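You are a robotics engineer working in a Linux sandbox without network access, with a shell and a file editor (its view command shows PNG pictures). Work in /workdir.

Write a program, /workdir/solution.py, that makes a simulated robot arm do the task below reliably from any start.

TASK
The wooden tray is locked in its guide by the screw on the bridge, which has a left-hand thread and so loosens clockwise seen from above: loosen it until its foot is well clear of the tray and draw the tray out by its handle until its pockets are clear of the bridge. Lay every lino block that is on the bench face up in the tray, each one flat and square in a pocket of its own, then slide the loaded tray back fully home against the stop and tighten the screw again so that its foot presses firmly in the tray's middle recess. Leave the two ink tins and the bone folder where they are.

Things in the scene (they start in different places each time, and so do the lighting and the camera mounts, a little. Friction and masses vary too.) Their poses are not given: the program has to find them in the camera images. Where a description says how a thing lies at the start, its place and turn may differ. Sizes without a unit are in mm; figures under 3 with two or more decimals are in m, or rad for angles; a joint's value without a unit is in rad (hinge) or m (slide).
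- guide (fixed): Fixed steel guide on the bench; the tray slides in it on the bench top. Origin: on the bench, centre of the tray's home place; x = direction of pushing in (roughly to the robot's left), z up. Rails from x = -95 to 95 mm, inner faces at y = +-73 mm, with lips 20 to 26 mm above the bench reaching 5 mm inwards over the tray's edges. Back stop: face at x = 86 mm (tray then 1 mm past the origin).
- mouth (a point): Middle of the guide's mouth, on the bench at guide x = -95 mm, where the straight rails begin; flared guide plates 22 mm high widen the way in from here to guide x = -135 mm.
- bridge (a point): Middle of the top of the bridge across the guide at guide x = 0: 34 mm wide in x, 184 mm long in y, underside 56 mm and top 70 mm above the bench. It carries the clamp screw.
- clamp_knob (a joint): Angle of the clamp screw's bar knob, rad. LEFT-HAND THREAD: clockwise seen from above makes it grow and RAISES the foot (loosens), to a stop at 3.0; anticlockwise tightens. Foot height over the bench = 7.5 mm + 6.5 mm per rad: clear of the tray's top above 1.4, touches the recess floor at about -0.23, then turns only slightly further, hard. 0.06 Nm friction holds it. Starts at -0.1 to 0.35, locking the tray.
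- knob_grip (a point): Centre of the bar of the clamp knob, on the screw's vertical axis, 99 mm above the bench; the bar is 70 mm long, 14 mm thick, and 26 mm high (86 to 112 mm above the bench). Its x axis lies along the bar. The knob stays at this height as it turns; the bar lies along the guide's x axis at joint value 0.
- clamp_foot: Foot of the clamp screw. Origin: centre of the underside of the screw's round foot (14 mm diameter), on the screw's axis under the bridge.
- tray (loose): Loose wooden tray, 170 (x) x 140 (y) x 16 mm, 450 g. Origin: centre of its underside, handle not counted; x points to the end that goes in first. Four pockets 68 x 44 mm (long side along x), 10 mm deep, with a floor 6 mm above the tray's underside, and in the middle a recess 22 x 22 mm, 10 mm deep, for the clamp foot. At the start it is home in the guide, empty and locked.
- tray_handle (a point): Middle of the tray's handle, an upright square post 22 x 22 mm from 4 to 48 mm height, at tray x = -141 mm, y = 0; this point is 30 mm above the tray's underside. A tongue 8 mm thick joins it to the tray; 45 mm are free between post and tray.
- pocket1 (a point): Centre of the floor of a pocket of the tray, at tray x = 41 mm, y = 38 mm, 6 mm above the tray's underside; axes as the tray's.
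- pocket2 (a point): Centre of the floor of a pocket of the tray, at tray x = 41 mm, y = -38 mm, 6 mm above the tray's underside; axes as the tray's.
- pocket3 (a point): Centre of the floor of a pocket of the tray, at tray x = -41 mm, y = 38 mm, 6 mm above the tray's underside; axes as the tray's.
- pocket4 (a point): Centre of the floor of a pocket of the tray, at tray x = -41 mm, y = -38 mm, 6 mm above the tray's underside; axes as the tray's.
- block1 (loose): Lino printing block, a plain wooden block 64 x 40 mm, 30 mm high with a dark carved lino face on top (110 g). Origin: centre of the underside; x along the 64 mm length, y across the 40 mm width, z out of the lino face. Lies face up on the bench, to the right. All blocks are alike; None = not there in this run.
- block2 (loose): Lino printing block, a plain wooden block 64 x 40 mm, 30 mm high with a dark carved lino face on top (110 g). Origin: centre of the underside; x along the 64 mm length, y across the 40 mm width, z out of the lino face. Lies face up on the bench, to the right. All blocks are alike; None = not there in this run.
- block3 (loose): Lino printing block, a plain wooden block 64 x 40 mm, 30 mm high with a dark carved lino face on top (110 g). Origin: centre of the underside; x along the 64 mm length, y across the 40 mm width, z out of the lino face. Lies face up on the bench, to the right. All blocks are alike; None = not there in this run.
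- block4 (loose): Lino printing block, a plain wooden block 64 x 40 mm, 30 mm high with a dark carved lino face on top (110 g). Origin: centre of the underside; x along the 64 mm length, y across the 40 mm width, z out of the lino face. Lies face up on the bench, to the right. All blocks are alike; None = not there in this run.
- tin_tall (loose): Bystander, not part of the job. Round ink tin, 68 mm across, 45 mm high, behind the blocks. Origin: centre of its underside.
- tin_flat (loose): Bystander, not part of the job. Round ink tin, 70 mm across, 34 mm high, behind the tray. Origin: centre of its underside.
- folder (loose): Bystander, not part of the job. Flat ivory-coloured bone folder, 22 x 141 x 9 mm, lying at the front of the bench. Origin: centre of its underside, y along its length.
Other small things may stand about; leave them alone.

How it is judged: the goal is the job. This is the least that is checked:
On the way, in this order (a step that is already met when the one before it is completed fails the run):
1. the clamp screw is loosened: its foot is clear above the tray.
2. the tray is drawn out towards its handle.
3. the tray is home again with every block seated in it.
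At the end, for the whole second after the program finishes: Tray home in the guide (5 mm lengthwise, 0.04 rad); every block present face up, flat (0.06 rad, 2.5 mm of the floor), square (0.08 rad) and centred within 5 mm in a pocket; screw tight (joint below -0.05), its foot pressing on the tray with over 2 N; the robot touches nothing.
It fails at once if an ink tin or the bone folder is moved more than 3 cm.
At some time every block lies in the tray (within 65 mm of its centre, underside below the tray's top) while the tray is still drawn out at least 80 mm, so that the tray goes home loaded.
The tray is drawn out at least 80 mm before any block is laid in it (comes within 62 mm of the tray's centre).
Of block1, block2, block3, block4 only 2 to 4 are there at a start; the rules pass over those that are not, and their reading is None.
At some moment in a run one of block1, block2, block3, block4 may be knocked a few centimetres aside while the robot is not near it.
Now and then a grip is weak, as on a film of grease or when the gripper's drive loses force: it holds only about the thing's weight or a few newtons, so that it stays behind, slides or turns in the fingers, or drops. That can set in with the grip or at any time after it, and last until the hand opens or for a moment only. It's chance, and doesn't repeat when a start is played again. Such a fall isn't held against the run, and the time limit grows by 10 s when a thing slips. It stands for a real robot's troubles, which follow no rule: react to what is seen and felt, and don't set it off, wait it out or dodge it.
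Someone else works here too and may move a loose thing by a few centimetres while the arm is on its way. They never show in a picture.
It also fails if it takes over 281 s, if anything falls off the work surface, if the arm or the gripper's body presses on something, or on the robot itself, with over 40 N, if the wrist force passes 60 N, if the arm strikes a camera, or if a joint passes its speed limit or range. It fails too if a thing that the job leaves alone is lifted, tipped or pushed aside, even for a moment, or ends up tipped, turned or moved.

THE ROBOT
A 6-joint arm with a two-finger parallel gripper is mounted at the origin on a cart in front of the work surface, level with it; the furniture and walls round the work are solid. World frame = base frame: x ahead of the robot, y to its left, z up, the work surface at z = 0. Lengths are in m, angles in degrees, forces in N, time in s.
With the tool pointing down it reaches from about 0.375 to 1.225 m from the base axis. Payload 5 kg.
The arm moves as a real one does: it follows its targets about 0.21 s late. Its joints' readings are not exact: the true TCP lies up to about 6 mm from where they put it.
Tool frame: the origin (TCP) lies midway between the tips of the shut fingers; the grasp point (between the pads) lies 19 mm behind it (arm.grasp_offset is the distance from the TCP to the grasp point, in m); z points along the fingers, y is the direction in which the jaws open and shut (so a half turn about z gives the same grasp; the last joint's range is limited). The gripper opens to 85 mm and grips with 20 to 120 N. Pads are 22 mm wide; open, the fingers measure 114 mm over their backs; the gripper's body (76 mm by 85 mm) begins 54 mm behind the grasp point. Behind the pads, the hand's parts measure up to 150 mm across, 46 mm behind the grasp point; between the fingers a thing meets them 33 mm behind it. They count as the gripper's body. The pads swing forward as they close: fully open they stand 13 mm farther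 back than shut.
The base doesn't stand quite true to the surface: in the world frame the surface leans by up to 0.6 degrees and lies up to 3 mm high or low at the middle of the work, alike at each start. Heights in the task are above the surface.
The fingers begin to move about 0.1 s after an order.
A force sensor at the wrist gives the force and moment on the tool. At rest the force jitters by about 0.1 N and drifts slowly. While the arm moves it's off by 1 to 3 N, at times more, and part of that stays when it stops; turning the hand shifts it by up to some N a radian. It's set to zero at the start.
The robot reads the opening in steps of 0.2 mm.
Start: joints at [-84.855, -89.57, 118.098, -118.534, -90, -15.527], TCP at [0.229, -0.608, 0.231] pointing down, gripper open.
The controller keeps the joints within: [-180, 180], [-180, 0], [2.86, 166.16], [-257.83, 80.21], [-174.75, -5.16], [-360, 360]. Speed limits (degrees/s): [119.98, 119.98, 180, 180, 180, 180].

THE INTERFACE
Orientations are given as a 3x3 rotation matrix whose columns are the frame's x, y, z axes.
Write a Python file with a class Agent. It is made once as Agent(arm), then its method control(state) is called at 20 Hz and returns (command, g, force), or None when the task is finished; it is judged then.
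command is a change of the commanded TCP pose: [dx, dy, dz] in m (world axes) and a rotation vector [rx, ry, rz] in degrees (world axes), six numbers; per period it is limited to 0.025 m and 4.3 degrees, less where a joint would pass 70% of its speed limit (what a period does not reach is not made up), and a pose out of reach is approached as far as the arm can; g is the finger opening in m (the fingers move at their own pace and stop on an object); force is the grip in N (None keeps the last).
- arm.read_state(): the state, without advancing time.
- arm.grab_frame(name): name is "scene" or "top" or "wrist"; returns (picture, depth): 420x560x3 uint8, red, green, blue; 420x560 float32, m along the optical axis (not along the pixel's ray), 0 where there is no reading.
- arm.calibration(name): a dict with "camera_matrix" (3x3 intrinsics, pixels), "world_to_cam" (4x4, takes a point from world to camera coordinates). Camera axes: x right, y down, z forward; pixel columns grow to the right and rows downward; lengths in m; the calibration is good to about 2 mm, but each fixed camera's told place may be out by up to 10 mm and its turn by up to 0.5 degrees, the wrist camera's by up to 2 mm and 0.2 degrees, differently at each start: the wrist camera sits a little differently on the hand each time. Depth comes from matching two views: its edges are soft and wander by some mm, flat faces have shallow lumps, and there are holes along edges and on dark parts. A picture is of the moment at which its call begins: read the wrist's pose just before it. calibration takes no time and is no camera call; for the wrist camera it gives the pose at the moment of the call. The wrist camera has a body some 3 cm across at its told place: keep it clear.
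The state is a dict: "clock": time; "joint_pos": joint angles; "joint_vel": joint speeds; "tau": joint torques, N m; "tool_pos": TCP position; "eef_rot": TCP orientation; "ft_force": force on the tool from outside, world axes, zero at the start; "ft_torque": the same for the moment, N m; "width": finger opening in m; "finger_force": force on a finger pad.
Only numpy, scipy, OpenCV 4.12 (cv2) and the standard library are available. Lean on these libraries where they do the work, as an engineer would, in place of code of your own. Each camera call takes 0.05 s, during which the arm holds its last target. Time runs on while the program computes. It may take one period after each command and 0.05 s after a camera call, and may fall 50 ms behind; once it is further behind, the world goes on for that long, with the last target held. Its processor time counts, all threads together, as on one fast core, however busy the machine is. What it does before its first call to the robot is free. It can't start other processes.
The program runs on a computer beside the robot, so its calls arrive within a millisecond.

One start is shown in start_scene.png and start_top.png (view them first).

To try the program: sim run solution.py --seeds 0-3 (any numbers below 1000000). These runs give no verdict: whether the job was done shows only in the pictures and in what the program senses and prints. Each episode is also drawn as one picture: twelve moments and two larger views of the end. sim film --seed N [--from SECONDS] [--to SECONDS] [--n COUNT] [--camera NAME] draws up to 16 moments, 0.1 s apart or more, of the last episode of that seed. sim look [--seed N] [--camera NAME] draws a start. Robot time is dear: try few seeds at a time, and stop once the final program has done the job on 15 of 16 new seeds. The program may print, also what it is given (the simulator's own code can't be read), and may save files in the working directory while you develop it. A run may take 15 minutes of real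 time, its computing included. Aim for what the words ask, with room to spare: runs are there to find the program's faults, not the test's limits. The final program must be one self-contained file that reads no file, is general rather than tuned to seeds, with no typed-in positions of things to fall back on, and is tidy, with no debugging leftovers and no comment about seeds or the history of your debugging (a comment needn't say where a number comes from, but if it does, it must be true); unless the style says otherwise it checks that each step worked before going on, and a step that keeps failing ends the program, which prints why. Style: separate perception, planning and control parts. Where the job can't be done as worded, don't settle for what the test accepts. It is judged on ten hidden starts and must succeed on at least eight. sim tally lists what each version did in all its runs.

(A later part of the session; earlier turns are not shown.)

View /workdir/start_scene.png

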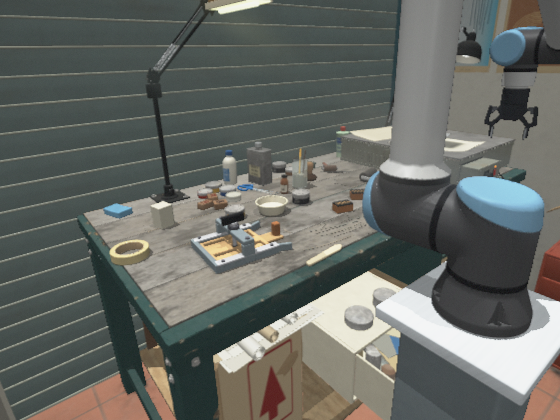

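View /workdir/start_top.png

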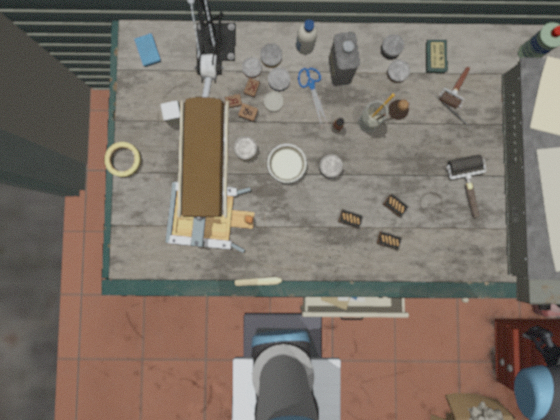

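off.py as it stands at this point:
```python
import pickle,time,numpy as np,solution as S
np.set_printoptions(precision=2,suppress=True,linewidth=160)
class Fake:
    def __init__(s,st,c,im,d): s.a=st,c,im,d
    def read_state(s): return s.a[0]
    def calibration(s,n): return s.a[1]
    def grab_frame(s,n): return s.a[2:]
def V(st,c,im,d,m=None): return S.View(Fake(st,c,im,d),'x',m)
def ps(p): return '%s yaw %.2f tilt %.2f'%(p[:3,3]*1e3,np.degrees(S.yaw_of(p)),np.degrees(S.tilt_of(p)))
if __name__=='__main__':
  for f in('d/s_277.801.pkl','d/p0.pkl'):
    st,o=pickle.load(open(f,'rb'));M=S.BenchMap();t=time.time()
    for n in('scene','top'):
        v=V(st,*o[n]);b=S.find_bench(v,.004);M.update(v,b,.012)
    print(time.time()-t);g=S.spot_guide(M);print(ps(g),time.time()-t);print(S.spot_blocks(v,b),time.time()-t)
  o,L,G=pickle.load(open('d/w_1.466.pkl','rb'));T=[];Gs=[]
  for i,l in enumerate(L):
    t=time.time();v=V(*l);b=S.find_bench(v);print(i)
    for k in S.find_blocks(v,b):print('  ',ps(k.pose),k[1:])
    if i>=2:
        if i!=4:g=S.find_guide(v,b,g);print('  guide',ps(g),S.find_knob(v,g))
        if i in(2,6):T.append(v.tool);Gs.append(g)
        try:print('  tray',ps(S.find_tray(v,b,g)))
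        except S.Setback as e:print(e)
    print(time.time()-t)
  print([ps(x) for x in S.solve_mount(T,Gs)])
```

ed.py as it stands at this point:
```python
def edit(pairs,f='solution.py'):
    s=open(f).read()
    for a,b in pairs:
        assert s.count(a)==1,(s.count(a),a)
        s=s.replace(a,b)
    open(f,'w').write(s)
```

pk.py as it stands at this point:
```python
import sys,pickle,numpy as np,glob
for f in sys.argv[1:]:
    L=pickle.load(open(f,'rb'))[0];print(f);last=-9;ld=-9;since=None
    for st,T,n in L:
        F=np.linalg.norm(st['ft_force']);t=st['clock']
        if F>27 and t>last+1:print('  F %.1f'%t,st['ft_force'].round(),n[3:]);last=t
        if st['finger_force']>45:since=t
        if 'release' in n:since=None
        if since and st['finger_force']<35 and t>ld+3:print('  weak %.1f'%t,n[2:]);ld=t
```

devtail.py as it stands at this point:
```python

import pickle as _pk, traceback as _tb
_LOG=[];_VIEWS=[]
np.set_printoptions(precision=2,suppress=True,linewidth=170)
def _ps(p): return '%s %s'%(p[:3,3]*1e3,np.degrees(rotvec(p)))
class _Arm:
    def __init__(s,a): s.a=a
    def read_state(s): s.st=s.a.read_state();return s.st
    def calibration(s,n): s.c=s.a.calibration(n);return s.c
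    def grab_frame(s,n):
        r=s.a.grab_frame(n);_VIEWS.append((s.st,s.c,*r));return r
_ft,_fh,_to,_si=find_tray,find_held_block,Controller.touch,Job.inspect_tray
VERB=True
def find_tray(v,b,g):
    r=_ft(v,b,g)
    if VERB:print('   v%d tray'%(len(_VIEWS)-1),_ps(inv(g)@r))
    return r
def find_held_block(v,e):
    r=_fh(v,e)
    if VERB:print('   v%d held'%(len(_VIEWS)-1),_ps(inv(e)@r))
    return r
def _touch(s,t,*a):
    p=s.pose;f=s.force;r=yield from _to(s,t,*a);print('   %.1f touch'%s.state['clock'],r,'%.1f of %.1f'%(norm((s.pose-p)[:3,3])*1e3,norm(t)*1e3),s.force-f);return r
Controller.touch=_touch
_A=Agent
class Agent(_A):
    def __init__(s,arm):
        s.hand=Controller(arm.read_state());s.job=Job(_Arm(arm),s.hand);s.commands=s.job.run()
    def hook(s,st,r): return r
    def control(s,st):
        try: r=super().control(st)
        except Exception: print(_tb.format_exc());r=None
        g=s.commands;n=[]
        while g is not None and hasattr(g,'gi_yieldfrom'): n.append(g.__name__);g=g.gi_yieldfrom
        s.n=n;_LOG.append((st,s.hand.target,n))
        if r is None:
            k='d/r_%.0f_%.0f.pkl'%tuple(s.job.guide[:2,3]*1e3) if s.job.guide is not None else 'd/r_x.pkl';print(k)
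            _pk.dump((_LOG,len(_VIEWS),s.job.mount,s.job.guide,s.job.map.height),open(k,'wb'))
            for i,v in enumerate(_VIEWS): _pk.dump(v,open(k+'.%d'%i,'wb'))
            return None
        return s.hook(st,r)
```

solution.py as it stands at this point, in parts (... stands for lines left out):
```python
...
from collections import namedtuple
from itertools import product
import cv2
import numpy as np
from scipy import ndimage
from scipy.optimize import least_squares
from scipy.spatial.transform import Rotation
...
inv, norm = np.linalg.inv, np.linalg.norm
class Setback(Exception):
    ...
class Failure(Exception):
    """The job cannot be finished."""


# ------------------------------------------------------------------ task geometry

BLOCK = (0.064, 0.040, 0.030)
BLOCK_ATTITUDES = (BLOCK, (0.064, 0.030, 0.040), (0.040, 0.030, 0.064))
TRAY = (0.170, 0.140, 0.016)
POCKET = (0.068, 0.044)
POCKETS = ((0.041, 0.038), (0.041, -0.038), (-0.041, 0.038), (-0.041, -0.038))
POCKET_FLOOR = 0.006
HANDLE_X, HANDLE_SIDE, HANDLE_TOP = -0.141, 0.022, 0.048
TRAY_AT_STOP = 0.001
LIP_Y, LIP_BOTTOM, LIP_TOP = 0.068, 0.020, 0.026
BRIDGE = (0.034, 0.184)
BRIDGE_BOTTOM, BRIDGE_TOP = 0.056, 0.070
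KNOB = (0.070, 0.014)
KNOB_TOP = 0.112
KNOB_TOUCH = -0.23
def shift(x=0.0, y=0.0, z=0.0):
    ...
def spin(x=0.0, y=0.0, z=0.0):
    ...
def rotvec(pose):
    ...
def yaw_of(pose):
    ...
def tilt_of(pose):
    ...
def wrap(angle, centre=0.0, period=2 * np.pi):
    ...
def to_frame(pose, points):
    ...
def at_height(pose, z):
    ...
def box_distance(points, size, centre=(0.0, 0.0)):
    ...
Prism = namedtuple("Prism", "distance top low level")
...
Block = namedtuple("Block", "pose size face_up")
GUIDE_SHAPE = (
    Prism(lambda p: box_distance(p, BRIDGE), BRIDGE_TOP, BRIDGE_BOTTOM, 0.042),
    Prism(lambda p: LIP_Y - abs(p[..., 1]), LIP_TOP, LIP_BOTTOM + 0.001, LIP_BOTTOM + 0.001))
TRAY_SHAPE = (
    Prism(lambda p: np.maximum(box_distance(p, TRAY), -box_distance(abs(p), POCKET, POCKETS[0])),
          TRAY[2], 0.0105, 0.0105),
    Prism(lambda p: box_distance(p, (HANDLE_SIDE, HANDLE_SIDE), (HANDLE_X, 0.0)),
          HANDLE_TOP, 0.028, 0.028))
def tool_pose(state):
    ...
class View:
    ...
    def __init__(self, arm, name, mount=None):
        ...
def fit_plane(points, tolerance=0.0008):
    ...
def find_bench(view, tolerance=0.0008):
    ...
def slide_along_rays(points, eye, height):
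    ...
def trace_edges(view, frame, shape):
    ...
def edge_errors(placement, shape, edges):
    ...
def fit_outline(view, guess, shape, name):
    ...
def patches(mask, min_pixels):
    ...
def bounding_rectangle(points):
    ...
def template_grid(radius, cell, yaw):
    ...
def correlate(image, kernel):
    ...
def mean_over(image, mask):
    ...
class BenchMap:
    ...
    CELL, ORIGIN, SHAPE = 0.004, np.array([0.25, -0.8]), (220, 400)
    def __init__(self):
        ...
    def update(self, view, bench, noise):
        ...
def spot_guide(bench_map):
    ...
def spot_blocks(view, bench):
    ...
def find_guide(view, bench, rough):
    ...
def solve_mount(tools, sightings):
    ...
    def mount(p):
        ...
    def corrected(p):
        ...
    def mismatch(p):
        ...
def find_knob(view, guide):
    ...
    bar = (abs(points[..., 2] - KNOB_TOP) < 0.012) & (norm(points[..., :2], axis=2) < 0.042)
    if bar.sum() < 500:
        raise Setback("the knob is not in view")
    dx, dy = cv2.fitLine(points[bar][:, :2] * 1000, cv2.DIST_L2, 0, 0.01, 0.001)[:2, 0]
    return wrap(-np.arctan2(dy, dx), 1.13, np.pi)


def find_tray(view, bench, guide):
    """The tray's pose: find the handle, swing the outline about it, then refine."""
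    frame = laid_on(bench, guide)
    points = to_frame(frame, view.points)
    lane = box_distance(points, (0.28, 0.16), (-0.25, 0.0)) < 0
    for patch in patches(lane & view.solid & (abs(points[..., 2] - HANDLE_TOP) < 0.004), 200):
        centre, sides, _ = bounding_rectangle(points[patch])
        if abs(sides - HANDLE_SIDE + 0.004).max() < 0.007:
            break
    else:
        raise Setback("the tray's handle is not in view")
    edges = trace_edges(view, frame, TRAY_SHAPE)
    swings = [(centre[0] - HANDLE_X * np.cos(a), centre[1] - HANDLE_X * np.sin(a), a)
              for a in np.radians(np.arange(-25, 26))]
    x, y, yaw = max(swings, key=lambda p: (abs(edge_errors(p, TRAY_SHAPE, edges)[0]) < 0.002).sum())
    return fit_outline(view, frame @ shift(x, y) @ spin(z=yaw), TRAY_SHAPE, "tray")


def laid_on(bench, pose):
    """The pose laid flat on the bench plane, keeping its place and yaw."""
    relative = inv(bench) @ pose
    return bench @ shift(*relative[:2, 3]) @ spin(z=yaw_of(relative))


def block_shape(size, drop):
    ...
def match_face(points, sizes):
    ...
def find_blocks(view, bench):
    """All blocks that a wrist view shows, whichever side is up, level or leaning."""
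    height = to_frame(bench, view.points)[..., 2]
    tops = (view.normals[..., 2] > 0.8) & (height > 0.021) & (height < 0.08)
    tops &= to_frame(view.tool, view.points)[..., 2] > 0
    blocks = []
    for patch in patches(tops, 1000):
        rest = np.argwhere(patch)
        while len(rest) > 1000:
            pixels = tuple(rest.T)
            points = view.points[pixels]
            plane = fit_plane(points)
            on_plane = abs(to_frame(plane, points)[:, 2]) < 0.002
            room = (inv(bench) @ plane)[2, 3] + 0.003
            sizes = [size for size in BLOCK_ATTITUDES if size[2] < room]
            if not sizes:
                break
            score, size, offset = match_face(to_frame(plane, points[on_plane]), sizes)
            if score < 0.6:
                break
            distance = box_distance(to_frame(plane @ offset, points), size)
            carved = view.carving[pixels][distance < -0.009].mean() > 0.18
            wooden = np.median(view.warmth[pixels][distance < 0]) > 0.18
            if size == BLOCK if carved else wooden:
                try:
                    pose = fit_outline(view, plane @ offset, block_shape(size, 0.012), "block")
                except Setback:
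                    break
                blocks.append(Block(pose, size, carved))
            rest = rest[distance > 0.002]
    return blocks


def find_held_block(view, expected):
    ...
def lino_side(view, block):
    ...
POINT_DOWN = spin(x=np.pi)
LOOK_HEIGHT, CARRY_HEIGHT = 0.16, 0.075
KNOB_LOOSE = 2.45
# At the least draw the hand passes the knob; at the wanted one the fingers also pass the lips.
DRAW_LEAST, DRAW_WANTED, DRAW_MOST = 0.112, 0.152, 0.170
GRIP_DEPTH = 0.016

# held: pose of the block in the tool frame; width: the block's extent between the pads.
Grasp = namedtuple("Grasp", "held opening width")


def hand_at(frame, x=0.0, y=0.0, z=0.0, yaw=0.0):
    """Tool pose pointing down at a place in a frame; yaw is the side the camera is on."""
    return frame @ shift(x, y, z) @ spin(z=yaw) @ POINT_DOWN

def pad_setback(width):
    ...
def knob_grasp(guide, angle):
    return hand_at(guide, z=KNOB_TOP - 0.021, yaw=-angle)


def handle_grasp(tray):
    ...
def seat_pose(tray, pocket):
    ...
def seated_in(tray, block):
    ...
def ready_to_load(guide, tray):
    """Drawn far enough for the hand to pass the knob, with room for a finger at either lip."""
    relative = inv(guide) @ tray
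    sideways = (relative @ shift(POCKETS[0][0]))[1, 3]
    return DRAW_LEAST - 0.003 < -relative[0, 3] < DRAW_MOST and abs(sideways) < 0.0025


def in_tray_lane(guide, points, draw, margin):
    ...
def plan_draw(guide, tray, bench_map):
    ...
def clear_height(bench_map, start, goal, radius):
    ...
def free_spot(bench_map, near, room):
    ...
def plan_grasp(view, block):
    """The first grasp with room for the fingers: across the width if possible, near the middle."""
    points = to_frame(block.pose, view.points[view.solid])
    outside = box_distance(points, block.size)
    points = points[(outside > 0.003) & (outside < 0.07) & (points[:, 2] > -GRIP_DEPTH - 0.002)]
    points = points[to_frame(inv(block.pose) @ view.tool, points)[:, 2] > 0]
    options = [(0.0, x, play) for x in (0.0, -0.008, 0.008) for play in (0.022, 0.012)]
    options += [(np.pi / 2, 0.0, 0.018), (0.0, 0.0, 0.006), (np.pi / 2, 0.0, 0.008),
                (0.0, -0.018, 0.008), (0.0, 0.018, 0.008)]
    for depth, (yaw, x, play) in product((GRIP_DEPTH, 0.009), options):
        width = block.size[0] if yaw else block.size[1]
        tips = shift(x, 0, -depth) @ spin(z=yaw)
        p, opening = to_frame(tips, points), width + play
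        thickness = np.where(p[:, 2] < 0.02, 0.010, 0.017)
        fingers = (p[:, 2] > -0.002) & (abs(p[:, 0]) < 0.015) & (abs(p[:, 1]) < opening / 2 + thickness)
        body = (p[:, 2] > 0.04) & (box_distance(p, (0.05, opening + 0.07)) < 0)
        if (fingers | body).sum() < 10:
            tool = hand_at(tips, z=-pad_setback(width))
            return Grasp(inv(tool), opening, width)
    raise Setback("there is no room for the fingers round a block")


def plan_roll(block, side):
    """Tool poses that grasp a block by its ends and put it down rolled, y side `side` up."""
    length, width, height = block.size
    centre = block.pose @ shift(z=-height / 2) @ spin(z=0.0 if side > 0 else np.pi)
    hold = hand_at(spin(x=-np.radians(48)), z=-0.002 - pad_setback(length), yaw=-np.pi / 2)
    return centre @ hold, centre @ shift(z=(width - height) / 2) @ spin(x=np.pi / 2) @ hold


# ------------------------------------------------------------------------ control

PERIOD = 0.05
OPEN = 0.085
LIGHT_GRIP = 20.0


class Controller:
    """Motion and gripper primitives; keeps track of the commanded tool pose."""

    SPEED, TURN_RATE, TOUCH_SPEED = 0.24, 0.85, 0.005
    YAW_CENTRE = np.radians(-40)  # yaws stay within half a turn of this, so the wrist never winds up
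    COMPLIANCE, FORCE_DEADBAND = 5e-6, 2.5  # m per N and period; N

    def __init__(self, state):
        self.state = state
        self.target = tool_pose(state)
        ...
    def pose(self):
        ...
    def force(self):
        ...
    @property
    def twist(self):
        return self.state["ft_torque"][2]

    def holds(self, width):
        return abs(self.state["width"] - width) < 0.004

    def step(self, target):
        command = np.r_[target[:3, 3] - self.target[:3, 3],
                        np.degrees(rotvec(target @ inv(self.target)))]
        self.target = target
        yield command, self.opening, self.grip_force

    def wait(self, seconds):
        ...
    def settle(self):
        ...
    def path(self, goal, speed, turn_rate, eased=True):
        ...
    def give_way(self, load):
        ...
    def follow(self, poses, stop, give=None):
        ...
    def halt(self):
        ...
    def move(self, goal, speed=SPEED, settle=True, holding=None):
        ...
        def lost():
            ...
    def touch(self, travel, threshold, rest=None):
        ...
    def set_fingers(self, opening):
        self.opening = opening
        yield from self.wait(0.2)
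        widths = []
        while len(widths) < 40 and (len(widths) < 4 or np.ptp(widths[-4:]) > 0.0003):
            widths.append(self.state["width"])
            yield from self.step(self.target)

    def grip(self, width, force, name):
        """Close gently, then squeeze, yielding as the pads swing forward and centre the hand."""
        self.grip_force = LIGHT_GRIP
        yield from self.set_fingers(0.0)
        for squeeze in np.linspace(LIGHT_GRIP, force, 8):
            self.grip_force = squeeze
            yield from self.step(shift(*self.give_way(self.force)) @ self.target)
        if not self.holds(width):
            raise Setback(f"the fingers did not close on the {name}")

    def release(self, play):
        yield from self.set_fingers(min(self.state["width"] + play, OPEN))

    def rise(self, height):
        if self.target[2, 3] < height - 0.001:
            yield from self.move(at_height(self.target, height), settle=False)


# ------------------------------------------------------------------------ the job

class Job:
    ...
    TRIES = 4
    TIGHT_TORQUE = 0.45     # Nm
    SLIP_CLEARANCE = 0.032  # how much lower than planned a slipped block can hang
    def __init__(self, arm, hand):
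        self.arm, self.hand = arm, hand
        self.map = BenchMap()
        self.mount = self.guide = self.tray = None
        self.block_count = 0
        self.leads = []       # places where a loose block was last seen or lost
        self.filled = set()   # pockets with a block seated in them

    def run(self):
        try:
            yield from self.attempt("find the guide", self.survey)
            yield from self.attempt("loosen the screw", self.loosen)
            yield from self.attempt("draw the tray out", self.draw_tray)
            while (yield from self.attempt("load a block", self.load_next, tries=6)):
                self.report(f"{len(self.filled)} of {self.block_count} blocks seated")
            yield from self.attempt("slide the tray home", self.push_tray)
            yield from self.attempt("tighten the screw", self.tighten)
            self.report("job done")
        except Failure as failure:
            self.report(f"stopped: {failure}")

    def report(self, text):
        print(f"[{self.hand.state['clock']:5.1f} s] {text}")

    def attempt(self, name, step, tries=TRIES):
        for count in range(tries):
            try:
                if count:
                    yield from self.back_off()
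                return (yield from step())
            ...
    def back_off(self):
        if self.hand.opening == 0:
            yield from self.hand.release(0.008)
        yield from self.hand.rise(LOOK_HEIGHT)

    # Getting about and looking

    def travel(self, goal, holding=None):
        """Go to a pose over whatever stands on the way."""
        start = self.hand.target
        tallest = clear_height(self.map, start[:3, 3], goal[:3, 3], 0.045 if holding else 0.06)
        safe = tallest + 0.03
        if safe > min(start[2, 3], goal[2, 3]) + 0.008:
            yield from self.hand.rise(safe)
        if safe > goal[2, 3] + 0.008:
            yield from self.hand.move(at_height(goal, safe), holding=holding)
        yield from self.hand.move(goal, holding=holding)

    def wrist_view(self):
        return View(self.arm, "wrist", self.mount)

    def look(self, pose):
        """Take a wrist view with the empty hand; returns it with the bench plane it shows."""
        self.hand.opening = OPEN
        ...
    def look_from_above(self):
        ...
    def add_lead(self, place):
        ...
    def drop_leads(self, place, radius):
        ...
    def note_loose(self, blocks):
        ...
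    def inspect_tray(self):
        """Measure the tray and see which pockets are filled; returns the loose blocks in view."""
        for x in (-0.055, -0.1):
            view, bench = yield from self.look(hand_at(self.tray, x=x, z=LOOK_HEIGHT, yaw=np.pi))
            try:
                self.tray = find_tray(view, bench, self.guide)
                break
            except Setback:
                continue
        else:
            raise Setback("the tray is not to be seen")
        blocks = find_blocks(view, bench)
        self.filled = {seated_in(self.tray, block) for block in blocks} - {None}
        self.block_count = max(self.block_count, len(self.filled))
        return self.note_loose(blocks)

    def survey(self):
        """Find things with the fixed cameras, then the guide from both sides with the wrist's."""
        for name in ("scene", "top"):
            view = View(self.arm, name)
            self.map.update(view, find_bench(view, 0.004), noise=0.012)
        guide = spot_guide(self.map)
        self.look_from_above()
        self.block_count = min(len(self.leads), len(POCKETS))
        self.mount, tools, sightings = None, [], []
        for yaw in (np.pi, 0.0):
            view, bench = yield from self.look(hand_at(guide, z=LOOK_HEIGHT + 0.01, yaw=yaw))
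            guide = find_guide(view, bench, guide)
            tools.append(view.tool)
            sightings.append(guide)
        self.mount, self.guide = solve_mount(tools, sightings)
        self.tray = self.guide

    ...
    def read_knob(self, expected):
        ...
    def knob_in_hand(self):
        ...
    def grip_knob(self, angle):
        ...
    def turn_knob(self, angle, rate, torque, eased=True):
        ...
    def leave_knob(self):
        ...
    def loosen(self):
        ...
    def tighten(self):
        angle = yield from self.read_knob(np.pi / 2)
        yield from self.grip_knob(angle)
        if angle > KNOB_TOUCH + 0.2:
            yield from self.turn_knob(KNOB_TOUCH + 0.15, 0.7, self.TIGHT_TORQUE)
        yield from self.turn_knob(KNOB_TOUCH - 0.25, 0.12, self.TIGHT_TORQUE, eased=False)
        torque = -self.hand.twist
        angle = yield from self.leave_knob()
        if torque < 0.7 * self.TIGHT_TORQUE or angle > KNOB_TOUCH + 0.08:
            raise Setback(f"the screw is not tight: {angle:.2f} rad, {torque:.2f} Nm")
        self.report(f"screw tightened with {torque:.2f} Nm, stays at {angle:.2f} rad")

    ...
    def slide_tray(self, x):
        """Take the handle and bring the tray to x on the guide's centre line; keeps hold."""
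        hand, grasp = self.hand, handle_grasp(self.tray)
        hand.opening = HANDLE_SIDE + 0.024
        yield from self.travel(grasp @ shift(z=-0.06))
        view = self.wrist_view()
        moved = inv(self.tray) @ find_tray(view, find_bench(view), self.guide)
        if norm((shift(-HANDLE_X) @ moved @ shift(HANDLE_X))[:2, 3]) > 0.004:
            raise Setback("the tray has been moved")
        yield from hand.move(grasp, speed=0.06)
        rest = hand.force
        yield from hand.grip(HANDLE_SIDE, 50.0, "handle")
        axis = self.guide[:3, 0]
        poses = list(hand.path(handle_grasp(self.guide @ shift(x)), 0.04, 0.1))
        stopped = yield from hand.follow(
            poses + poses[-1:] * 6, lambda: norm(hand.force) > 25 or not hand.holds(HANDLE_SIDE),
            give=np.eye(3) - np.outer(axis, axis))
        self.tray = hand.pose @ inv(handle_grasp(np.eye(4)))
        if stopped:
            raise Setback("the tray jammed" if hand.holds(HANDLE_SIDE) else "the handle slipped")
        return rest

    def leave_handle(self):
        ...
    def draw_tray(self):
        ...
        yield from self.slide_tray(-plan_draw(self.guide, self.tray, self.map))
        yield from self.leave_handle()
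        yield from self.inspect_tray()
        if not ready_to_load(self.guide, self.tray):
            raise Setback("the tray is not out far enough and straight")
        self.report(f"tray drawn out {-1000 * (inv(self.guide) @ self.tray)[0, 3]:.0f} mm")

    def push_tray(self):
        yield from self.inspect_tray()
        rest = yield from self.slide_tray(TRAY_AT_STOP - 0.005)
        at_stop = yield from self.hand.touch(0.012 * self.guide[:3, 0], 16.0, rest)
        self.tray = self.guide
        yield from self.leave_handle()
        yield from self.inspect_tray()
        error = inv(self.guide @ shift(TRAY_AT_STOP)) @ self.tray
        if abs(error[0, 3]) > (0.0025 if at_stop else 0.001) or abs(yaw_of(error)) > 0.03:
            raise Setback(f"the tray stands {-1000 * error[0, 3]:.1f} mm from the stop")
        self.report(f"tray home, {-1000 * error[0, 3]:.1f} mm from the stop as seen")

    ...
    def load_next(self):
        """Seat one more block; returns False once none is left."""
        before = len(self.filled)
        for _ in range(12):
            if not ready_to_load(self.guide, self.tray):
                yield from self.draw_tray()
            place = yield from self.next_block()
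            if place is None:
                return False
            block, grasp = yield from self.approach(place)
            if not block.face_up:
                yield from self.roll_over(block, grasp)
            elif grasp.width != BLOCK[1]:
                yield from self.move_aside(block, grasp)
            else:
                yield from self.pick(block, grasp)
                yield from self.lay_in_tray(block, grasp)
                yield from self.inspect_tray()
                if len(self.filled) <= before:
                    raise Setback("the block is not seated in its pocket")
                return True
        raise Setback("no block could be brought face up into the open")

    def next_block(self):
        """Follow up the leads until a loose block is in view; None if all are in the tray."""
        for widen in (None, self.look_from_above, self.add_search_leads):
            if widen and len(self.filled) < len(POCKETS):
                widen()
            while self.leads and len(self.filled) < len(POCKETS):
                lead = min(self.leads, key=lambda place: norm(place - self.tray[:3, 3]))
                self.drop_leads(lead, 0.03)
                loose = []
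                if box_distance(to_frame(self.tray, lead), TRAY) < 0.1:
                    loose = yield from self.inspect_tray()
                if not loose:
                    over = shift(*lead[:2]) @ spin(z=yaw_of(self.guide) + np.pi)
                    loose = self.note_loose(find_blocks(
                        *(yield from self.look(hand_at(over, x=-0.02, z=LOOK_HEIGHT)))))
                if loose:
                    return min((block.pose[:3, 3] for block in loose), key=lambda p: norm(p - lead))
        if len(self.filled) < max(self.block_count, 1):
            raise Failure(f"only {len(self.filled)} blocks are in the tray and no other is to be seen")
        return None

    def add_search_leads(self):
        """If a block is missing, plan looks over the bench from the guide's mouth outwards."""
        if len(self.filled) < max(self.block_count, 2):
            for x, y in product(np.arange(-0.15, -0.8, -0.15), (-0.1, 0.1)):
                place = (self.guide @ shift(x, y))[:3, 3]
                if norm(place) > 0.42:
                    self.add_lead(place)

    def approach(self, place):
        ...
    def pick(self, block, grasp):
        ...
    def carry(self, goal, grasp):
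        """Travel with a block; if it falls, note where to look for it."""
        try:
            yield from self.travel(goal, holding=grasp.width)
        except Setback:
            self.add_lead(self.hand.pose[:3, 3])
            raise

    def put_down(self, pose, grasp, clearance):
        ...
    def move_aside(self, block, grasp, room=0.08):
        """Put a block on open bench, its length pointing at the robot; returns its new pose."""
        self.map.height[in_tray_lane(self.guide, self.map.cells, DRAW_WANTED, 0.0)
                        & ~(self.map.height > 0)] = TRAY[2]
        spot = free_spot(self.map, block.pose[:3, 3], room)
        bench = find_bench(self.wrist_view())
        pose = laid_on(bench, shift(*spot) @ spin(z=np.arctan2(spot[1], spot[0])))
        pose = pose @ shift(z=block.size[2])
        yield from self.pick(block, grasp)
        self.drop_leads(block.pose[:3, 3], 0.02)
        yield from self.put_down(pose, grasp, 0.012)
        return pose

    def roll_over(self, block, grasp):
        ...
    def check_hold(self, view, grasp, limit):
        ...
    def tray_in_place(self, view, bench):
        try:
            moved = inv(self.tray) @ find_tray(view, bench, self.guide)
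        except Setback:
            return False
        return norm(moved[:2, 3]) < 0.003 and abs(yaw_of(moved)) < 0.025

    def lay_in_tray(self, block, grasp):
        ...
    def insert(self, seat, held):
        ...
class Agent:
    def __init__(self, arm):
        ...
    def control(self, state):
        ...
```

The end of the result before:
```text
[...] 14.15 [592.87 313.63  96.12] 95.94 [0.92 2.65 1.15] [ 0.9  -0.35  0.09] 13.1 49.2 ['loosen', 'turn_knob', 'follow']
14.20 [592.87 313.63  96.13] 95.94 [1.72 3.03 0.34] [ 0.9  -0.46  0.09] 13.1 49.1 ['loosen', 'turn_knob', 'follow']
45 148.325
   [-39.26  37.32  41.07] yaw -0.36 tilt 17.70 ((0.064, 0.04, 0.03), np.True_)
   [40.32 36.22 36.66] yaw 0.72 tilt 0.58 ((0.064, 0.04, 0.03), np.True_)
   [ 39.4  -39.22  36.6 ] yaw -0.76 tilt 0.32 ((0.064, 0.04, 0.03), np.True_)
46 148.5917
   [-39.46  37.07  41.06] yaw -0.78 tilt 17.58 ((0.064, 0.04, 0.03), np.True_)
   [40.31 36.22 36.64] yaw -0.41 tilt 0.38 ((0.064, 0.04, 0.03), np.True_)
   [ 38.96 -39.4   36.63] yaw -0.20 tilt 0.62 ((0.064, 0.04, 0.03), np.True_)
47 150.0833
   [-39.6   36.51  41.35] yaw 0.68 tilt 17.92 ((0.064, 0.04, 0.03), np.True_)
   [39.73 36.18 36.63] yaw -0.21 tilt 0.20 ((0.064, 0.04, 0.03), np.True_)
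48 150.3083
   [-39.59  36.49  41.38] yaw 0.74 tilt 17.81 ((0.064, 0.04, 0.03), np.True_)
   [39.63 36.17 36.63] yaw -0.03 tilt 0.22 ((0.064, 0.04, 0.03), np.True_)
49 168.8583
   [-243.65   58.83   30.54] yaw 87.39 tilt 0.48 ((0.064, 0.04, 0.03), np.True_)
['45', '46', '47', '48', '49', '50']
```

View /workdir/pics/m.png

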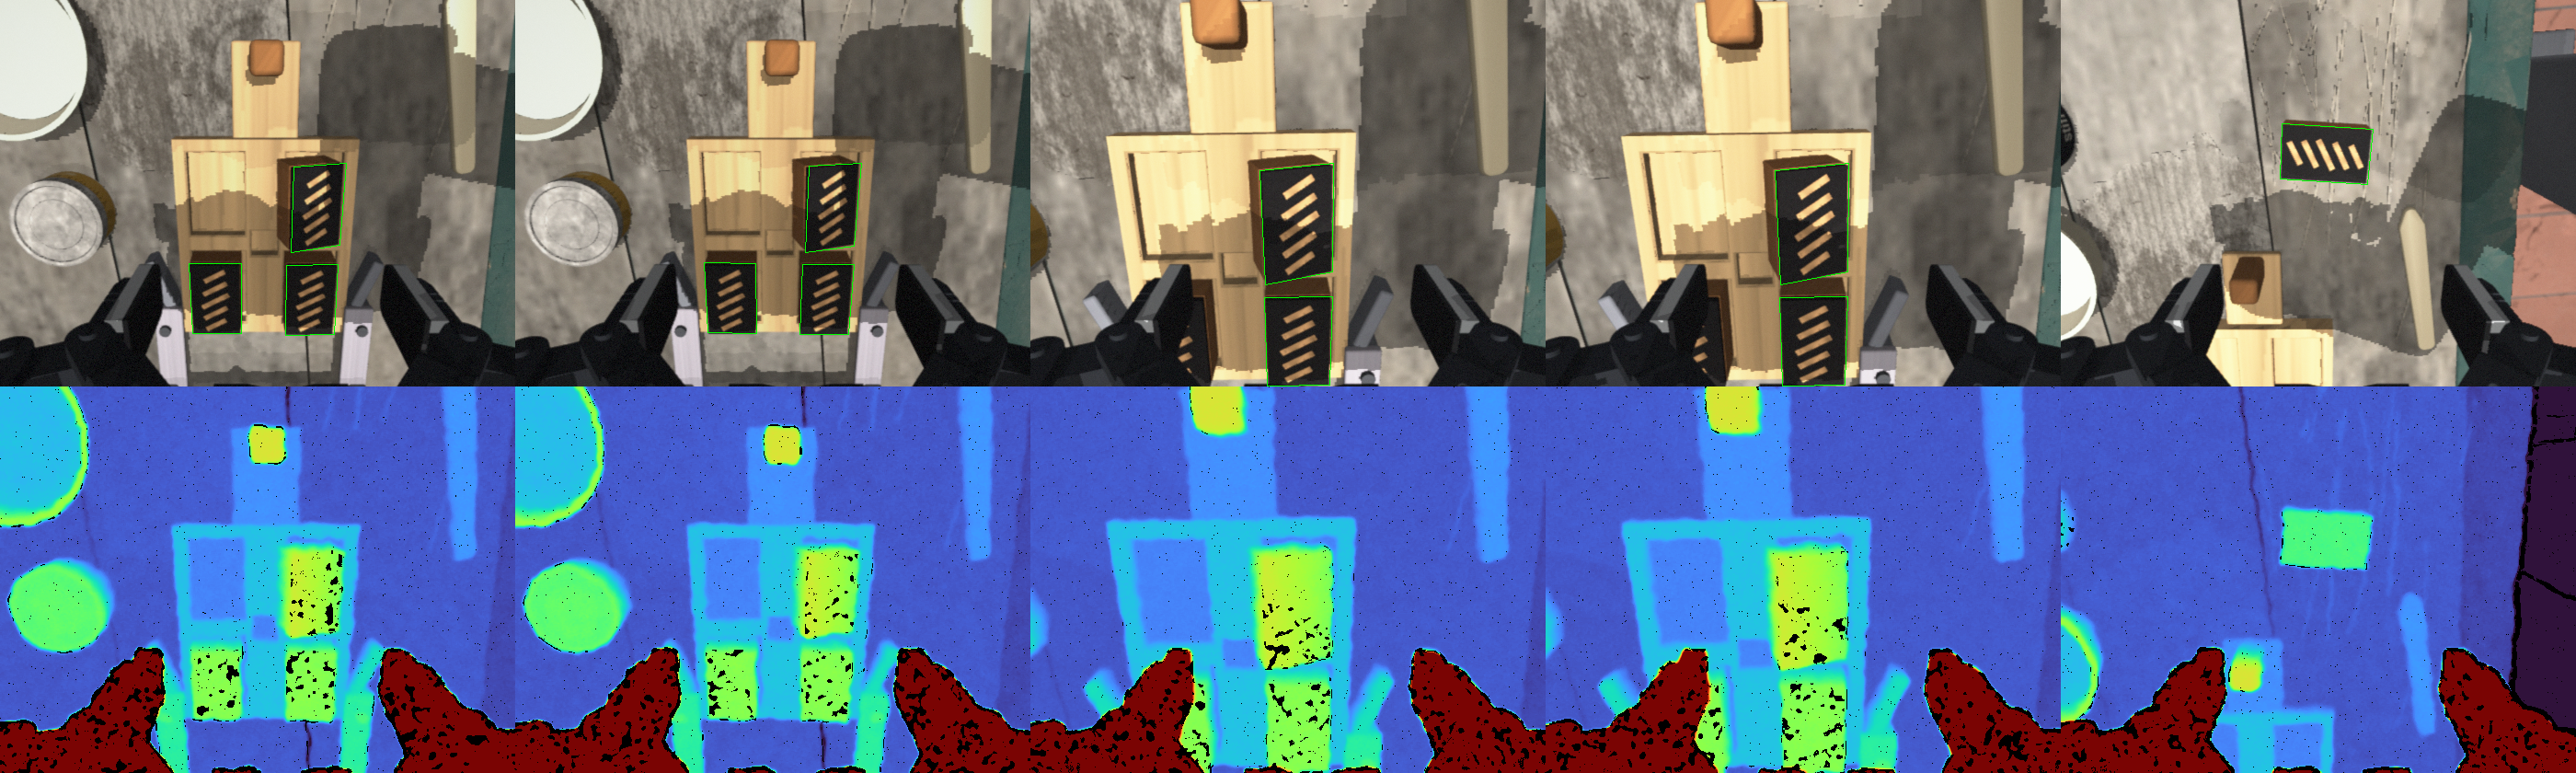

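```bash
cd /workdir; python3 - <<'E'
from off import *
f='d/r_594_314.pkl';_,n,m,g,H=pickle.load(open(f,'rb'))
for i in range(8,n):
    l=pickle.load(open(f+'.%d'%i,'rb'))
    if l[1]['camera_matrix'][0,0]>440 or l[0]['tool_pos'][2]<.14 or l[0]['tool_pos'][1]>0:continue
    v=V(*l,m);print(l[0]['clock'],[((k.pose[:3,3]*1e3).round(),bool(k.face_up)) for k in S.find_blocks(v,S.find_bench(v))])
E
python3 - <<'E'
from ed import edit
s=open('solution.py').read()
cut=lambda a,b:s[s.index(a):s.index(b)]
edit([
("z=KNOB_TOP - 0.021","z=KNOB_TOP - 0.016"),
("if size == BLOCK if carved else wooden:","if (carved and size == BLOCK) or (wooden and not carved):"),
("(height < 0.08)","(height < 0.09)"),
(cut("def find_tray(","def laid_on("),'''def find_tray(view, bench, guide, last):
    """The tray's pose: the best match of the last pose and of poses swung about the handle."""
    frame = laid_on(bench, guide)
    points, last = to_frame(frame, view.points), inv(frame) @ last
    placements = [(last[0, 3], last[1, 3], yaw_of(last))]
    lane = box_distance(points, (0.28, 0.16), (-0.25, 0.0)) < 0
    for patch in patches(lane & view.solid & (abs(points[..., 2] - HANDLE_TOP) < 0.004), 200):
        (x, y), sides, _ = bounding_rectangle(points[patch])
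        if abs(sides - HANDLE_SIDE + 0.004).max() < 0.007:
            placements += [(x - HANDLE_X * np.cos(yaw), y - HANDLE_X * np.sin(yaw), yaw)
                           for yaw in np.radians(np.arange(-25, 26))]
    edges = trace_edges(view, frame, TRAY_SHAPE)

    def support(placement):
        errors = edge_errors(placement, TRAY_SHAPE, edges)[0]
        return (abs(errors) < 0.002).sum() / (len(errors) + 100)

    x, y, yaw = max(placements, key=support)
    found = inv(frame) @ fit_outline(view, frame @ shift(x, y) @ spin(z=yaw), TRAY_SHAPE, "tray")
    if support((found[0, 3], found[1, 3], yaw_of(found))) < 0.55:
        raise Setback("the tray is not in view")
    return frame @ found


'''),
("find_tray(view, find_bench(view), self.guide)","find_tray(view, find_bench(view), self.guide, self.tray)"),
("self.tray = find_tray(view, bench, self.guide)","self.tray = find_tray(view, bench, self.guide, self.tray)"),
("@ find_tray(view, bench, self.guide)","@ find_tray(view, bench, self.guide, self.tray)"),
("""width: the block's extent between the pads.
Grasp = namedtuple("Grasp", "held opening width")""","""width: the block's extent between the pads;
# hang: how far it reaches below the finger tips.
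Grasp = namedtuple("Grasp", "held opening width hang")"""),
(cut("    options = [(0.0, x, play)","        width = block.size[0] if yaw"),'''    depths = (GRIP_DEPTH, 0.011)
    options = [*product([0.0], depths, (0.0, -0.008, 0.008), (0.022, 0.012)),
               *product([np.pi / 2], depths, [0.0], [0.018]),
               *product([0.0], depths, (0.0, -0.018, 0.018), [0.006]),
               *product((0.0, np.pi / 2), (0.011, 0.007), [0.0], [0.006])]
    for yaw, depth, x, play in options:
'''),
("Grasp(inv(tool), opening, width)","Grasp(inv(tool), opening, width, block.size[2] - depth)"),
("""    return DRAW_LEAST - 0.003 < -relative[0, 3] < DRAW_MOST and abs(sideways) < 0.0025
""","""    return (DRAW_LEAST - 0.003 < -relative[0, 3] < DRAW_MOST
            and abs(sideways) < 0.0025 and abs(yaw_of(relative)) < 0.035)
"""),
("Drawn far enough for the hand to pass the knob, with room for a finger at either lip.","Drawn out straight, far enough for the hand to pass the knob, and midway between the lips."),
("    SPEED, TURN_RATE, TOUCH_SPEED = 0.24, 0.85, 0.005\n","    SPEED, CARRY_SPEED, TOUCH_SPEED = 0.3, 0.22, 0.005  # mean m/s over a move\n    TURN_RATE = 0.85  # mean rad/s over a move\n"),
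(cut("    def grip(self","    def release("),'''    def grip(self, width, force, name):
        """Close gently, then squeeze while yielding; take hold anew if the pads feel no force."""
        opening = self.opening
        for _ in range(3):
            self.grip_force = LIGHT_GRIP
            yield from self.set_fingers(0.0)
            for squeeze in np.linspace(LIGHT_GRIP, force, 6):
                self.grip_force = squeeze
                yield from self.step(shift(*self.give_way(self.force)) @ self.target)
            if self.holds(width) and self.state["finger_force"] > LIGHT_GRIP:
                return
            self.report(f"no firm grip on the {name}")
            yield from self.set_fingers(opening)
        raise Setback(f"the fingers do not hold the {name}")

'''),
("""    def step(self, target):""","""    def report(self, text):
        print(f"[{self.state['clock']:5.1f} s] {text}")

    def step(self, target):"""),
("""    def report(self, text):
        print(f"[{self.hand.state['clock']:5.1f} s] {text}")

""",""),
("self.arm, self.hand = arm, hand","self.arm, self.hand, self.report = arm, hand, hand.report"),
(cut("    def travel(self","    def wrist_view("),'''    def travel(self, goal, grasp=None):
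        """Go to a pose, empty-handed or with a grasped block, over whatever stands on the way."""
        hand, start = self.hand, self.hand.target
        if grasp is None:
            radius, margin, manner = 0.06, 0.03, {}
        else:
            radius, margin = 0.045, grasp.hang + 0.016
            manner = {"speed": hand.CARRY_SPEED, "holding": grasp.width}
        safe = clear_height(self.map, start[:3, 3], goal[:3, 3], radius) + margin
        if safe > start[2, 3] + 0.008:
            yield from hand.move(at_height(start, safe), settle=False, **manner)
        if safe > goal[2, 3] + 0.008:
            yield from hand.move(at_height(goal, safe), **manner)
        yield from hand.move(goal, **manner)

'''),
("self.travel(goal, holding=grasp.width)","self.travel(goal, grasp)"),
("""        if angle > KNOB_TOUCH + 0.2:
            yield from self.turn_knob(KNOB_TOUCH + 0.15, 0.7, self.TIGHT_TORQUE)
        yield from self.turn_knob(KNOB_TOUCH - 0.25, 0.12, self.TIGHT_TORQUE, eased=False)
""","""        if angle > KNOB_TOUCH + 0.15:
            yield from self.turn_knob(KNOB_TOUCH + 0.1, 0.7, self.TIGHT_TORQUE)
        if self.knob_in_hand() < KNOB_TOUCH + 0.3:
            yield from self.turn_knob(KNOB_TOUCH - 0.25, 0.12, self.TIGHT_TORQUE, eased=False)
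"""),
("""        self.block_count = 0
""","""        self.counted = 0      # blocks that the top camera showed at the start
        self.certain = 0      # blocks known from close by to exist
"""),
('f"{len(self.filled)} of {self.block_count} blocks seated"','f"{len(self.filled)} of {max(self.counted, self.certain)} blocks seated"'),
("        self.block_count = max(self.block_count, len(self.filled))\n","        self.certain = max(self.certain, len(self.filled))\n"),
("self.block_count = min(","self.counted = min("),
("""            if place is None:
                return False
            block, grasp = yield from self.approach(place)
""","""            if place is None:
                loose = yield from self.inspect_tray()
                if loose or len(self.filled) < self.certain or not ready_to_load(self.guide, self.tray):
                    continue
                return False
            block, grasp = yield from self.approach(place)
            self.certain = max(self.certain, len(self.filled) + 1)
"""),
("""        if len(self.filled) < max(self.block_count, 1):
            raise Failure(f"only {len(self.filled)} blocks are in the tray and no other is to be seen")
""","""        if len(self.filled) < max(self.certain, FEWEST_BLOCKS):
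            raise Failure(f"a block is missing: {len(self.filled)} in the tray, no other in sight")
        if len(self.filled) < self.counted:
            self.report(f"the top camera counted {self.counted} blocks, but a search shows no more")
"""),
("max(self.block_count, 2)","max(self.counted, self.certain, FEWEST_BLOCKS)"),
("if norm(place) > 0.42:","if norm(place) > 0.42 and place[0] < 0.72:"),
("TRAY = (0.170","FEWEST_BLOCKS = 2\nTRAY = (0.170"),
("""    def push_tray(self):
        yield from self.inspect_tray()
        rest = yield from self.slide_tray(TRAY_AT_STOP - 0.005)
        at_stop = yield from self.hand.touch(0.012 *""","""    def push_tray(self):
        yield from self.inspect_tray()
        rest = yield from self.slide_tray(TRAY_AT_STOP - 0.004)
        at_stop = yield from self.hand.touch(0.01 *"""),
("""        before = len(self.filled)
        for _ in range(12):""","        for _ in range(12):"),
("""            else:
                yield from self.pick(block, grasp)
""","""            else:
                before = len(self.filled)
                yield from self.pick(block, grasp)
"""),
])
edit([("def find_tray(v,b,g):\n    r=_ft(v,b,g)","def find_tray(v,b,g,l):\n    r=_ft(v,b,g,l)")],'devtail.py')
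E
cat > shove.py <<'E'

_ln=Job.load_next
def _load(s):
    """test only: displaces the tray behind the program's back"""
    if len(s.filled)==1 and not hasattr(s,'done'):
        s.done=1;old=s.tray
        yield from s.slide_tray(-.128)
        yield from s.hand.follow(s.hand.path(handle_grasp(s.tray@shift(.06)@spin(z=.09)@shift(-.06)),.02,.1),lambda:norm(s.hand.force)>15,give=np.eye(3))
        yield from s.hand.wait(.4);yield from s.leave_handle();yield from s.hand.rise(.16);s.tray=old;print('SHOVED')
    return (yield from _ln(s))
Job.load_next=_load
E
rm d/r_*; cat solution.py devtail.py shove.py > devshove.py; sim run devshove.py --seeds 6,7; python3 pk.py d/r_*.pkl
```

```text
37.3 [(array([ 599., -149.,   30.]), True)]
37.4917 [(array([ 599., -148.,   30.]), True)]
81.1417 [(array([ 636., -289.,   30.]), True), (array([ 543., -283.,   29.]), True)]
81.3083 [(array([ 636., -289.,   30.]), True), (array([ 543., -283.,   29.]), True)]
89.3083 [(array([ 445., -359.,   28.]), True), (array([ 636., -290.,   29.]), True), (array([ 541., -284.,   29.]), True)]
89.4833 [(array([ 445., -359.,   28.]), True), (array([ 636., -290.,   29.]), True), (array([ 541., -285.,   29.]), True)]
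108.9917 [(array([ 637., -289.,   29.]), True)]
109.1417 [(array([ 637., -289.,   29.]), True)]
116.675 [(array([ 638., -289.,   29.]), True)]
116.8333 [(array([ 638., -289.,   29.]), True)]
136.5667 [(array([ 570., -444.,   38.]), False), (array([ 444., -360.,   28.]), True)]
136.7333 [(array([ 570., -444.,   38.]), False), (array([ 444., -360.,   27.]), True)]
168.8583 [(array([496., -76.,  30.]), True)]
168.9667 [(array([496., -76.,  30.]), True)]
189.9167 [(array([ 571., -444.,   37.]), False)]
190.075 [(array([ 571., -443.,   37.]), False)]
218.8417 [(array([ 676., -331.,   29.]), True)]
218.95 [(array([ 676., -331.,   29.]), True)]
seed 6: ran (142.35 s, 2.85 s of it while the program computed)
  peaks (forces smoothed over 0.04 s; joint_speed as a share of its limit): {'wrist_N': 20.06, 'joint_speed': 0.52}; upsets: ['block1 knocked at 20.4 s']
  printed:
    [ 18.2 s] screw loosened to 2.43 rad
       v7 tray [-0.73 -0.22 -0.21] [0.01 0.06 0.06]
       v9 tray [-0.73  0.27 -1.39] [-0.14  0.31  0.13]
       v10 tray [-151.99    0.4    -0.58] [0.01 0.29 0.04]
    [ 33.8 s] tray drawn out 152 mm
       v14 held [-0.12  0.44 -0.55] [ 0.05  0.08 -0.14]
       v15 held [-0.11  0.53 -0.51] [-0.    0.06 -0.04]
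       v15 tray [-152.19    0.79   -0.99] [-0.06  0.33  0.19]
       v16 held [-0.15  0.58 -0.52] [ 0.06  0.08 -0.02]
       50.2 touch True 12.1 of 15.0 [-2.9  -0.03 13.54]
       v17 tray [-152.14    0.27   -0.54] [ 0.    0.3  -0.03]
    [ 53.0 s] 1 of 2 blocks seated
       v18 tray [-152.13    0.89   -0.92] [-0.03  0.14  0.05]
    SHOVED
       v22 held [ 0.6   0.58 -0.68] [ 0.36 -0.01 -0.59]
       v23 held [ 0.22  0.65 -0.7 ] [ 0.29 -0.1  -1.14]
       v23 tray [-129.17   -4.66   -1.08] [-0.06  0.32  5.25]
       78.9 touch True 12.6 of 15.0 [-1.88  0.54 13.21]
       v24 tray [-129.07   -5.33   -0.7 ] [0.02 0.31 5.07]
    [ 81.8 s] load a block: the tray has been moved
       v25 tray [-128.65   -5.34   -0.6 ] [0.01 0.28 5.1 ]
       v27 tray [-128.82   -4.67   -1.05] [-0.04  0.17  5.39]
       v28 tray [-152.22   -0.42   -0.55] [0.   0.3  0.11]
    [ 93.8 s] tray drawn out 152 mm
       v32 held [ 0.46  0.7  -0.64] [ 0.01 -0.04  0.09]
       v33 held [ 0.53  0.58 -0.61] [ 0.01  0.08 -0.4 ]
       v33 tray [-152.04    0.07   -0.99] [-0.07  0.33  0.12]
       v34 held [ 0.42  0.43 -0.63] [ 0.05 -0.1  -0.15]
       109.0 touch True 12.6 of 15.0 [-1.74 -0.7  11.8 ]
       v35 tray [-152.34   -0.37   -0.55] [0.01 0.3  0.02]
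    [111.8 s] 2 of 2 blocks seated
       v37 tray [-152.13   -0.35   -0.53] [0.   0.29 0.07]
       v38 tray [-152.19   -0.42   -0.56] [-0.    0.3   0.12]
       v39 tray [-152.28    0.36   -0.89] [-0.04  0.13  0.2 ]
       123.4 touch True 3.9 of 10.0 [ -0.69 -18.2   -0.04]
       v40 tray [ 0.41 -0.27 -0.2 ] [ 0.02  0.05 -0.08]
    [126.8 s] tray home, 0.6 mm from the stop as seen
    [140.8 s] screw tightened with 0.48 Nm, stays at -0.25 rad
    [140.8 s] job done
    d/r_535_283.pkl
seed 7: ran (182.01 s, 3.76 s of it while the program computed)
  peaks (forces smoothed over 0.04 s; joint_speed as a share of its limit): {'wrist_N': 23.95, 'joint_speed': 0.54}; upsets: ['block2 knocked at 31.2 s']
  printed:
    [ 18.3 s] screw loosened to 2.44 rad
       v7 tray [-1.22  0.84 -0.15] [ 0.    0.05 -0.11]
       v9 tray [-1.81  1.47 -0.88] [0.   0.17 0.2 ]
       v10 tray [-151.78    0.04   -0.36] [-0.01  0.28  0.03]
    [ 33.9 s] tray drawn out 152 mm
       v14 held [-0.16  0.3  -0.56] [-0.05 -0.02  0.29]
       v15 held [-0.21  0.15 -0.53] [-0.08  0.16 -0.18]
       v15 tray [-151.81    0.55   -1.02] [-0.1   0.41  0.18]
       v16 held [-0.23  0.02 -0.54] [ 0.03  0.08 -0.07]
       50.4 touch True 12.2 of 15.0 [-3.06 -1.09 14.95]
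       v17 tray [-151.89    0.02   -0.3 ] [-0.02  0.28 -0.03]
    [ 53.1 s] 1 of 4 blocks seated
       v18 tray [-152.59    0.72   -1.39] [-0.13  0.39  0.32]
    SHOVED
       v22 held [-0.2   0.27 -0.7 ] [-0.08  0.03 -0.03]
       v23 held [-0.44  0.07 -4.04] [-0.04 -0.33  0.49]
       v23 tray [-128.72   -5.44   -1.15] [-0.07  0.4   5.19]
       78.2 touch True 9.3 of 15.0 [-3.73  1.66 17.43]
       v24 tray [-128.69   -5.57   -0.46] [0.   0.28 5.18]
    [ 81.0 s] load a block: the tray has been moved
       v25 tray [-128.4    -5.46   -0.4 ] [0.01 0.25 5.12]
       v27 tray [-129.35   -4.76   -1.56] [-0.12  0.41  5.62]
       v28 tray [-151.63   -0.63   -0.36] [-0.01  0.27  0.06]
    [ 92.9 s] tray drawn out 152 mm
       v32 held [-0.11  0.14 -0.63] [-0.15  0.03  0.25]
       v33 held [-0.36  0.18 -0.64] [-0.12  0.05 -0.27]
       v33 tray [-151.81    0.09   -1.09] [-0.1   0.43  0.36]
       v34 held [-0.35  0.12 -0.66] [-0.15 -0.01 -0.32]
       108.2 touch True 12.8 of 15.0 [-2.85 -0.89 12.71]
       v35 tray [-151.72   -0.62   -0.34] [-0.    0.27 -0.07]
    [111.0 s] 2 of 4 blocks seated
       v39 held [ 0.24  0.03 -0.59] [-0.11  0.04  0.26]
       v40 held [ 0.37  0.24 -0.59] [-0.12  0.09  0.25]
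       v40 tray [-151.82    0.05   -0.99] [-0.09  0.4   0.36]
       v41 held [-0.17  0.11 -0.57] [0.05 0.16 0.13]
       127.6 touch True 12.7 of 15.0 [-4.09 -0.49 17.47]
       v42 tray [-151.82   -0.56   -0.37] [-0.02  0.28  0.16]
    [130.2 s] 3 of 4 blocks seated
       v46 held [-0.12  0.09 -3.33] [-0.08 -0.17 -0.07]
       v47 held [-0.2   0.2  -3.34] [-0.13 -0.25 -0.04]
       v47 tray [-151.83   -0.05   -1.05] [-0.09  0.42  0.21]
       v48 held [-0.74  0.08 -3.36] [-0.17 -0.23 -0.04]
       147.7 touch True 13.2 of 15.0 [-3.76 -0.54 14.41]
       v49 tray [-151.8    -0.45   -0.37] [-0.01  0.29  0.22]
    [150.2 s] 4 of 4 blocks seated
       v50 tray [-151.84   -0.53   -0.35] [-0.03  0.29  0.19]
       v51 tray [-151.89   -0.6    -0.37] [-0.02  0.29  0.09]
       v52 tray [-152.69    0.16   -1.4 ] [-0.13  0.39  0.7 ]
       161.6 touch True 3.7 of 10.0 [ -5.83 -16.78   9.08]
    [166.2 s] slide the tray home: the tray is not to be seen
    [168.5 s] slide the tray home: the tray is not to be seen
       v57 tray [ 0.49  0.85 -0.13] [-0.    0.06  0.3 ]
    [173.5 s] slide the tray home: the tray is not in view
       v59 tray [ 0.58  0.37 -0.13] [0.   0.05 0.17]
    [180.5 s] slide the tray home: the tray is not in view
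    [180.5 s] stopped: could not slide the tray home in 4 tries: the tray is not in view
    d/r_534_358.pkl
seed 6 drawn, picture: /workdir/pics/film_19_6.png
seed 7 drawn, picture: /workdir/pics/film_19_7.png
2 run
d/r_534_358.pkl
  weak 72.8 ['_load', 'load_next', 'lay_in_tray', 'carry', 'travel', 'move', 'settle', 'wait', 'step']
  weak 138.7 ['_load', 'load_next', 'pick', 'move', 'settle', 'step']
d/r_535_283.pkl
```

```bash
cd /workdir; cat > t3.py <<'E'
from off import *
import glob
for f,I in(('d/r_534_358.pkl',[(7,0),(9,0),(10,-.152),(15,-.152),(47,-.152),(49,-.152),(52,-.152),(53,0),(54,0),(55,0),(57,0),(58,0)]),('d/r_535_283.pkl',[(9,0),(39,-.152),(40,0)])):
  _,n,m,g,H=pickle.load(open(f,'rb'))
  for i,x in I:
    v=V(*pickle.load(open(f+'.%d'%i,'rb')),m);b=S.find_bench(v);fr=S.laid_on(b,g);out=[]
    for d in(S.shift(),S.shift(.02),S.shift(-.03),S.shift(.07)@S.spin(z=.1)@S.shift(-.07)):
        try:p=S.fit_outline(v,fr@S.shift(x)@d,S.TRAY_SHAPE,'t')
        except S.Setback:out.append(None);continue
        E=S.trace_edges(v,p,S.TRAY_SHAPE);e=S.edge_errors((0,0,0),S.TRAY_SHAPE,E)
        out.append('%d/%d near %d h %d/%d'%((abs(e[0])<.002).sum(),len(e[0]),(S.box_distance(E[0][0],S.TRAY)<.003).sum(),(abs(e[1])<.002).sum(),len(e[1])))
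    print(i,out)
E
python3 t3.py
```

```text
7 ['1041/1138 near 1100 h 168/193', '372/1138 near 677 h 50/193', '403/1138 near 999 h 42/193', '655/1138 near 1095 h 50/193']
9 ['1241/1459 near 1350 h 156/166', '583/1459 near 948 h 11/166', '532/1459 near 1350 h 55/166', '744/1459 near 1350 h 60/166']
10 ['2060/2289 near 2197 h 170/170', '1238/2289 near 1772 h 39/170', '1020/2289 near 1837 h 0/170', '2060/2289 near 2197 h 170/170']
15 ['716/716 near 716 h 240/240', '464/716 near 483 h 74/240', '473/716 near 716 h 68/240', '350/716 near 547 h 57/240']
47 ['613/613 near 613 h 238/242', '300/613 near 311 h 54/242', '519/613 near 613 h 71/242', '266/613 near 439 h 49/242']
49 ['683/888 near 802 h 168/168', '341/888 near 502 h 48/168', '438/888 near 761 h 0/168', '269/888 near 588 h 47/168']
52 ['445/681 near 563 h 154/154', '170/681 near 287 h 52/154', '361/681 near 563 h 31/154', '425/681 near 547 h 74/154']
53 ['223/309 near 282 h 168/193', None, None, '222/309 near 259 h 47/193']
54 ['223/335 near 281 h 152/168', None, None, '218/335 near 250 h 46/168']
55 ['215/296 near 271 h 162/190', None, None, '211/296 near 248 h 45/190']
57 ['221/298 near 278 h 168/204', None, None, '214/298 near 256 h 50/204']
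58 ['227/403 near 294 h 155/159', None, None, '238/403 near 294 h 78/159']
9 ['1269/1498 near 1386 h 155/161', '594/1498 near 960 h 12/161', '533/1498 near 1386 h 7/161', '740/1498 near 1386 h 62/161']
39 ['1448/1738 near 1630 h 143/154', '742/1738 near 1173 h 13/154', '806/1738 near 1630 h 0/154', '751/1738 near 1548 h 76/154']
40 ['883/968 near 950 h 168/191', '340/968 near 572 h 29/191', '364/968 near 952 h 0/191', '563/968 near 943 h 53/191']
```

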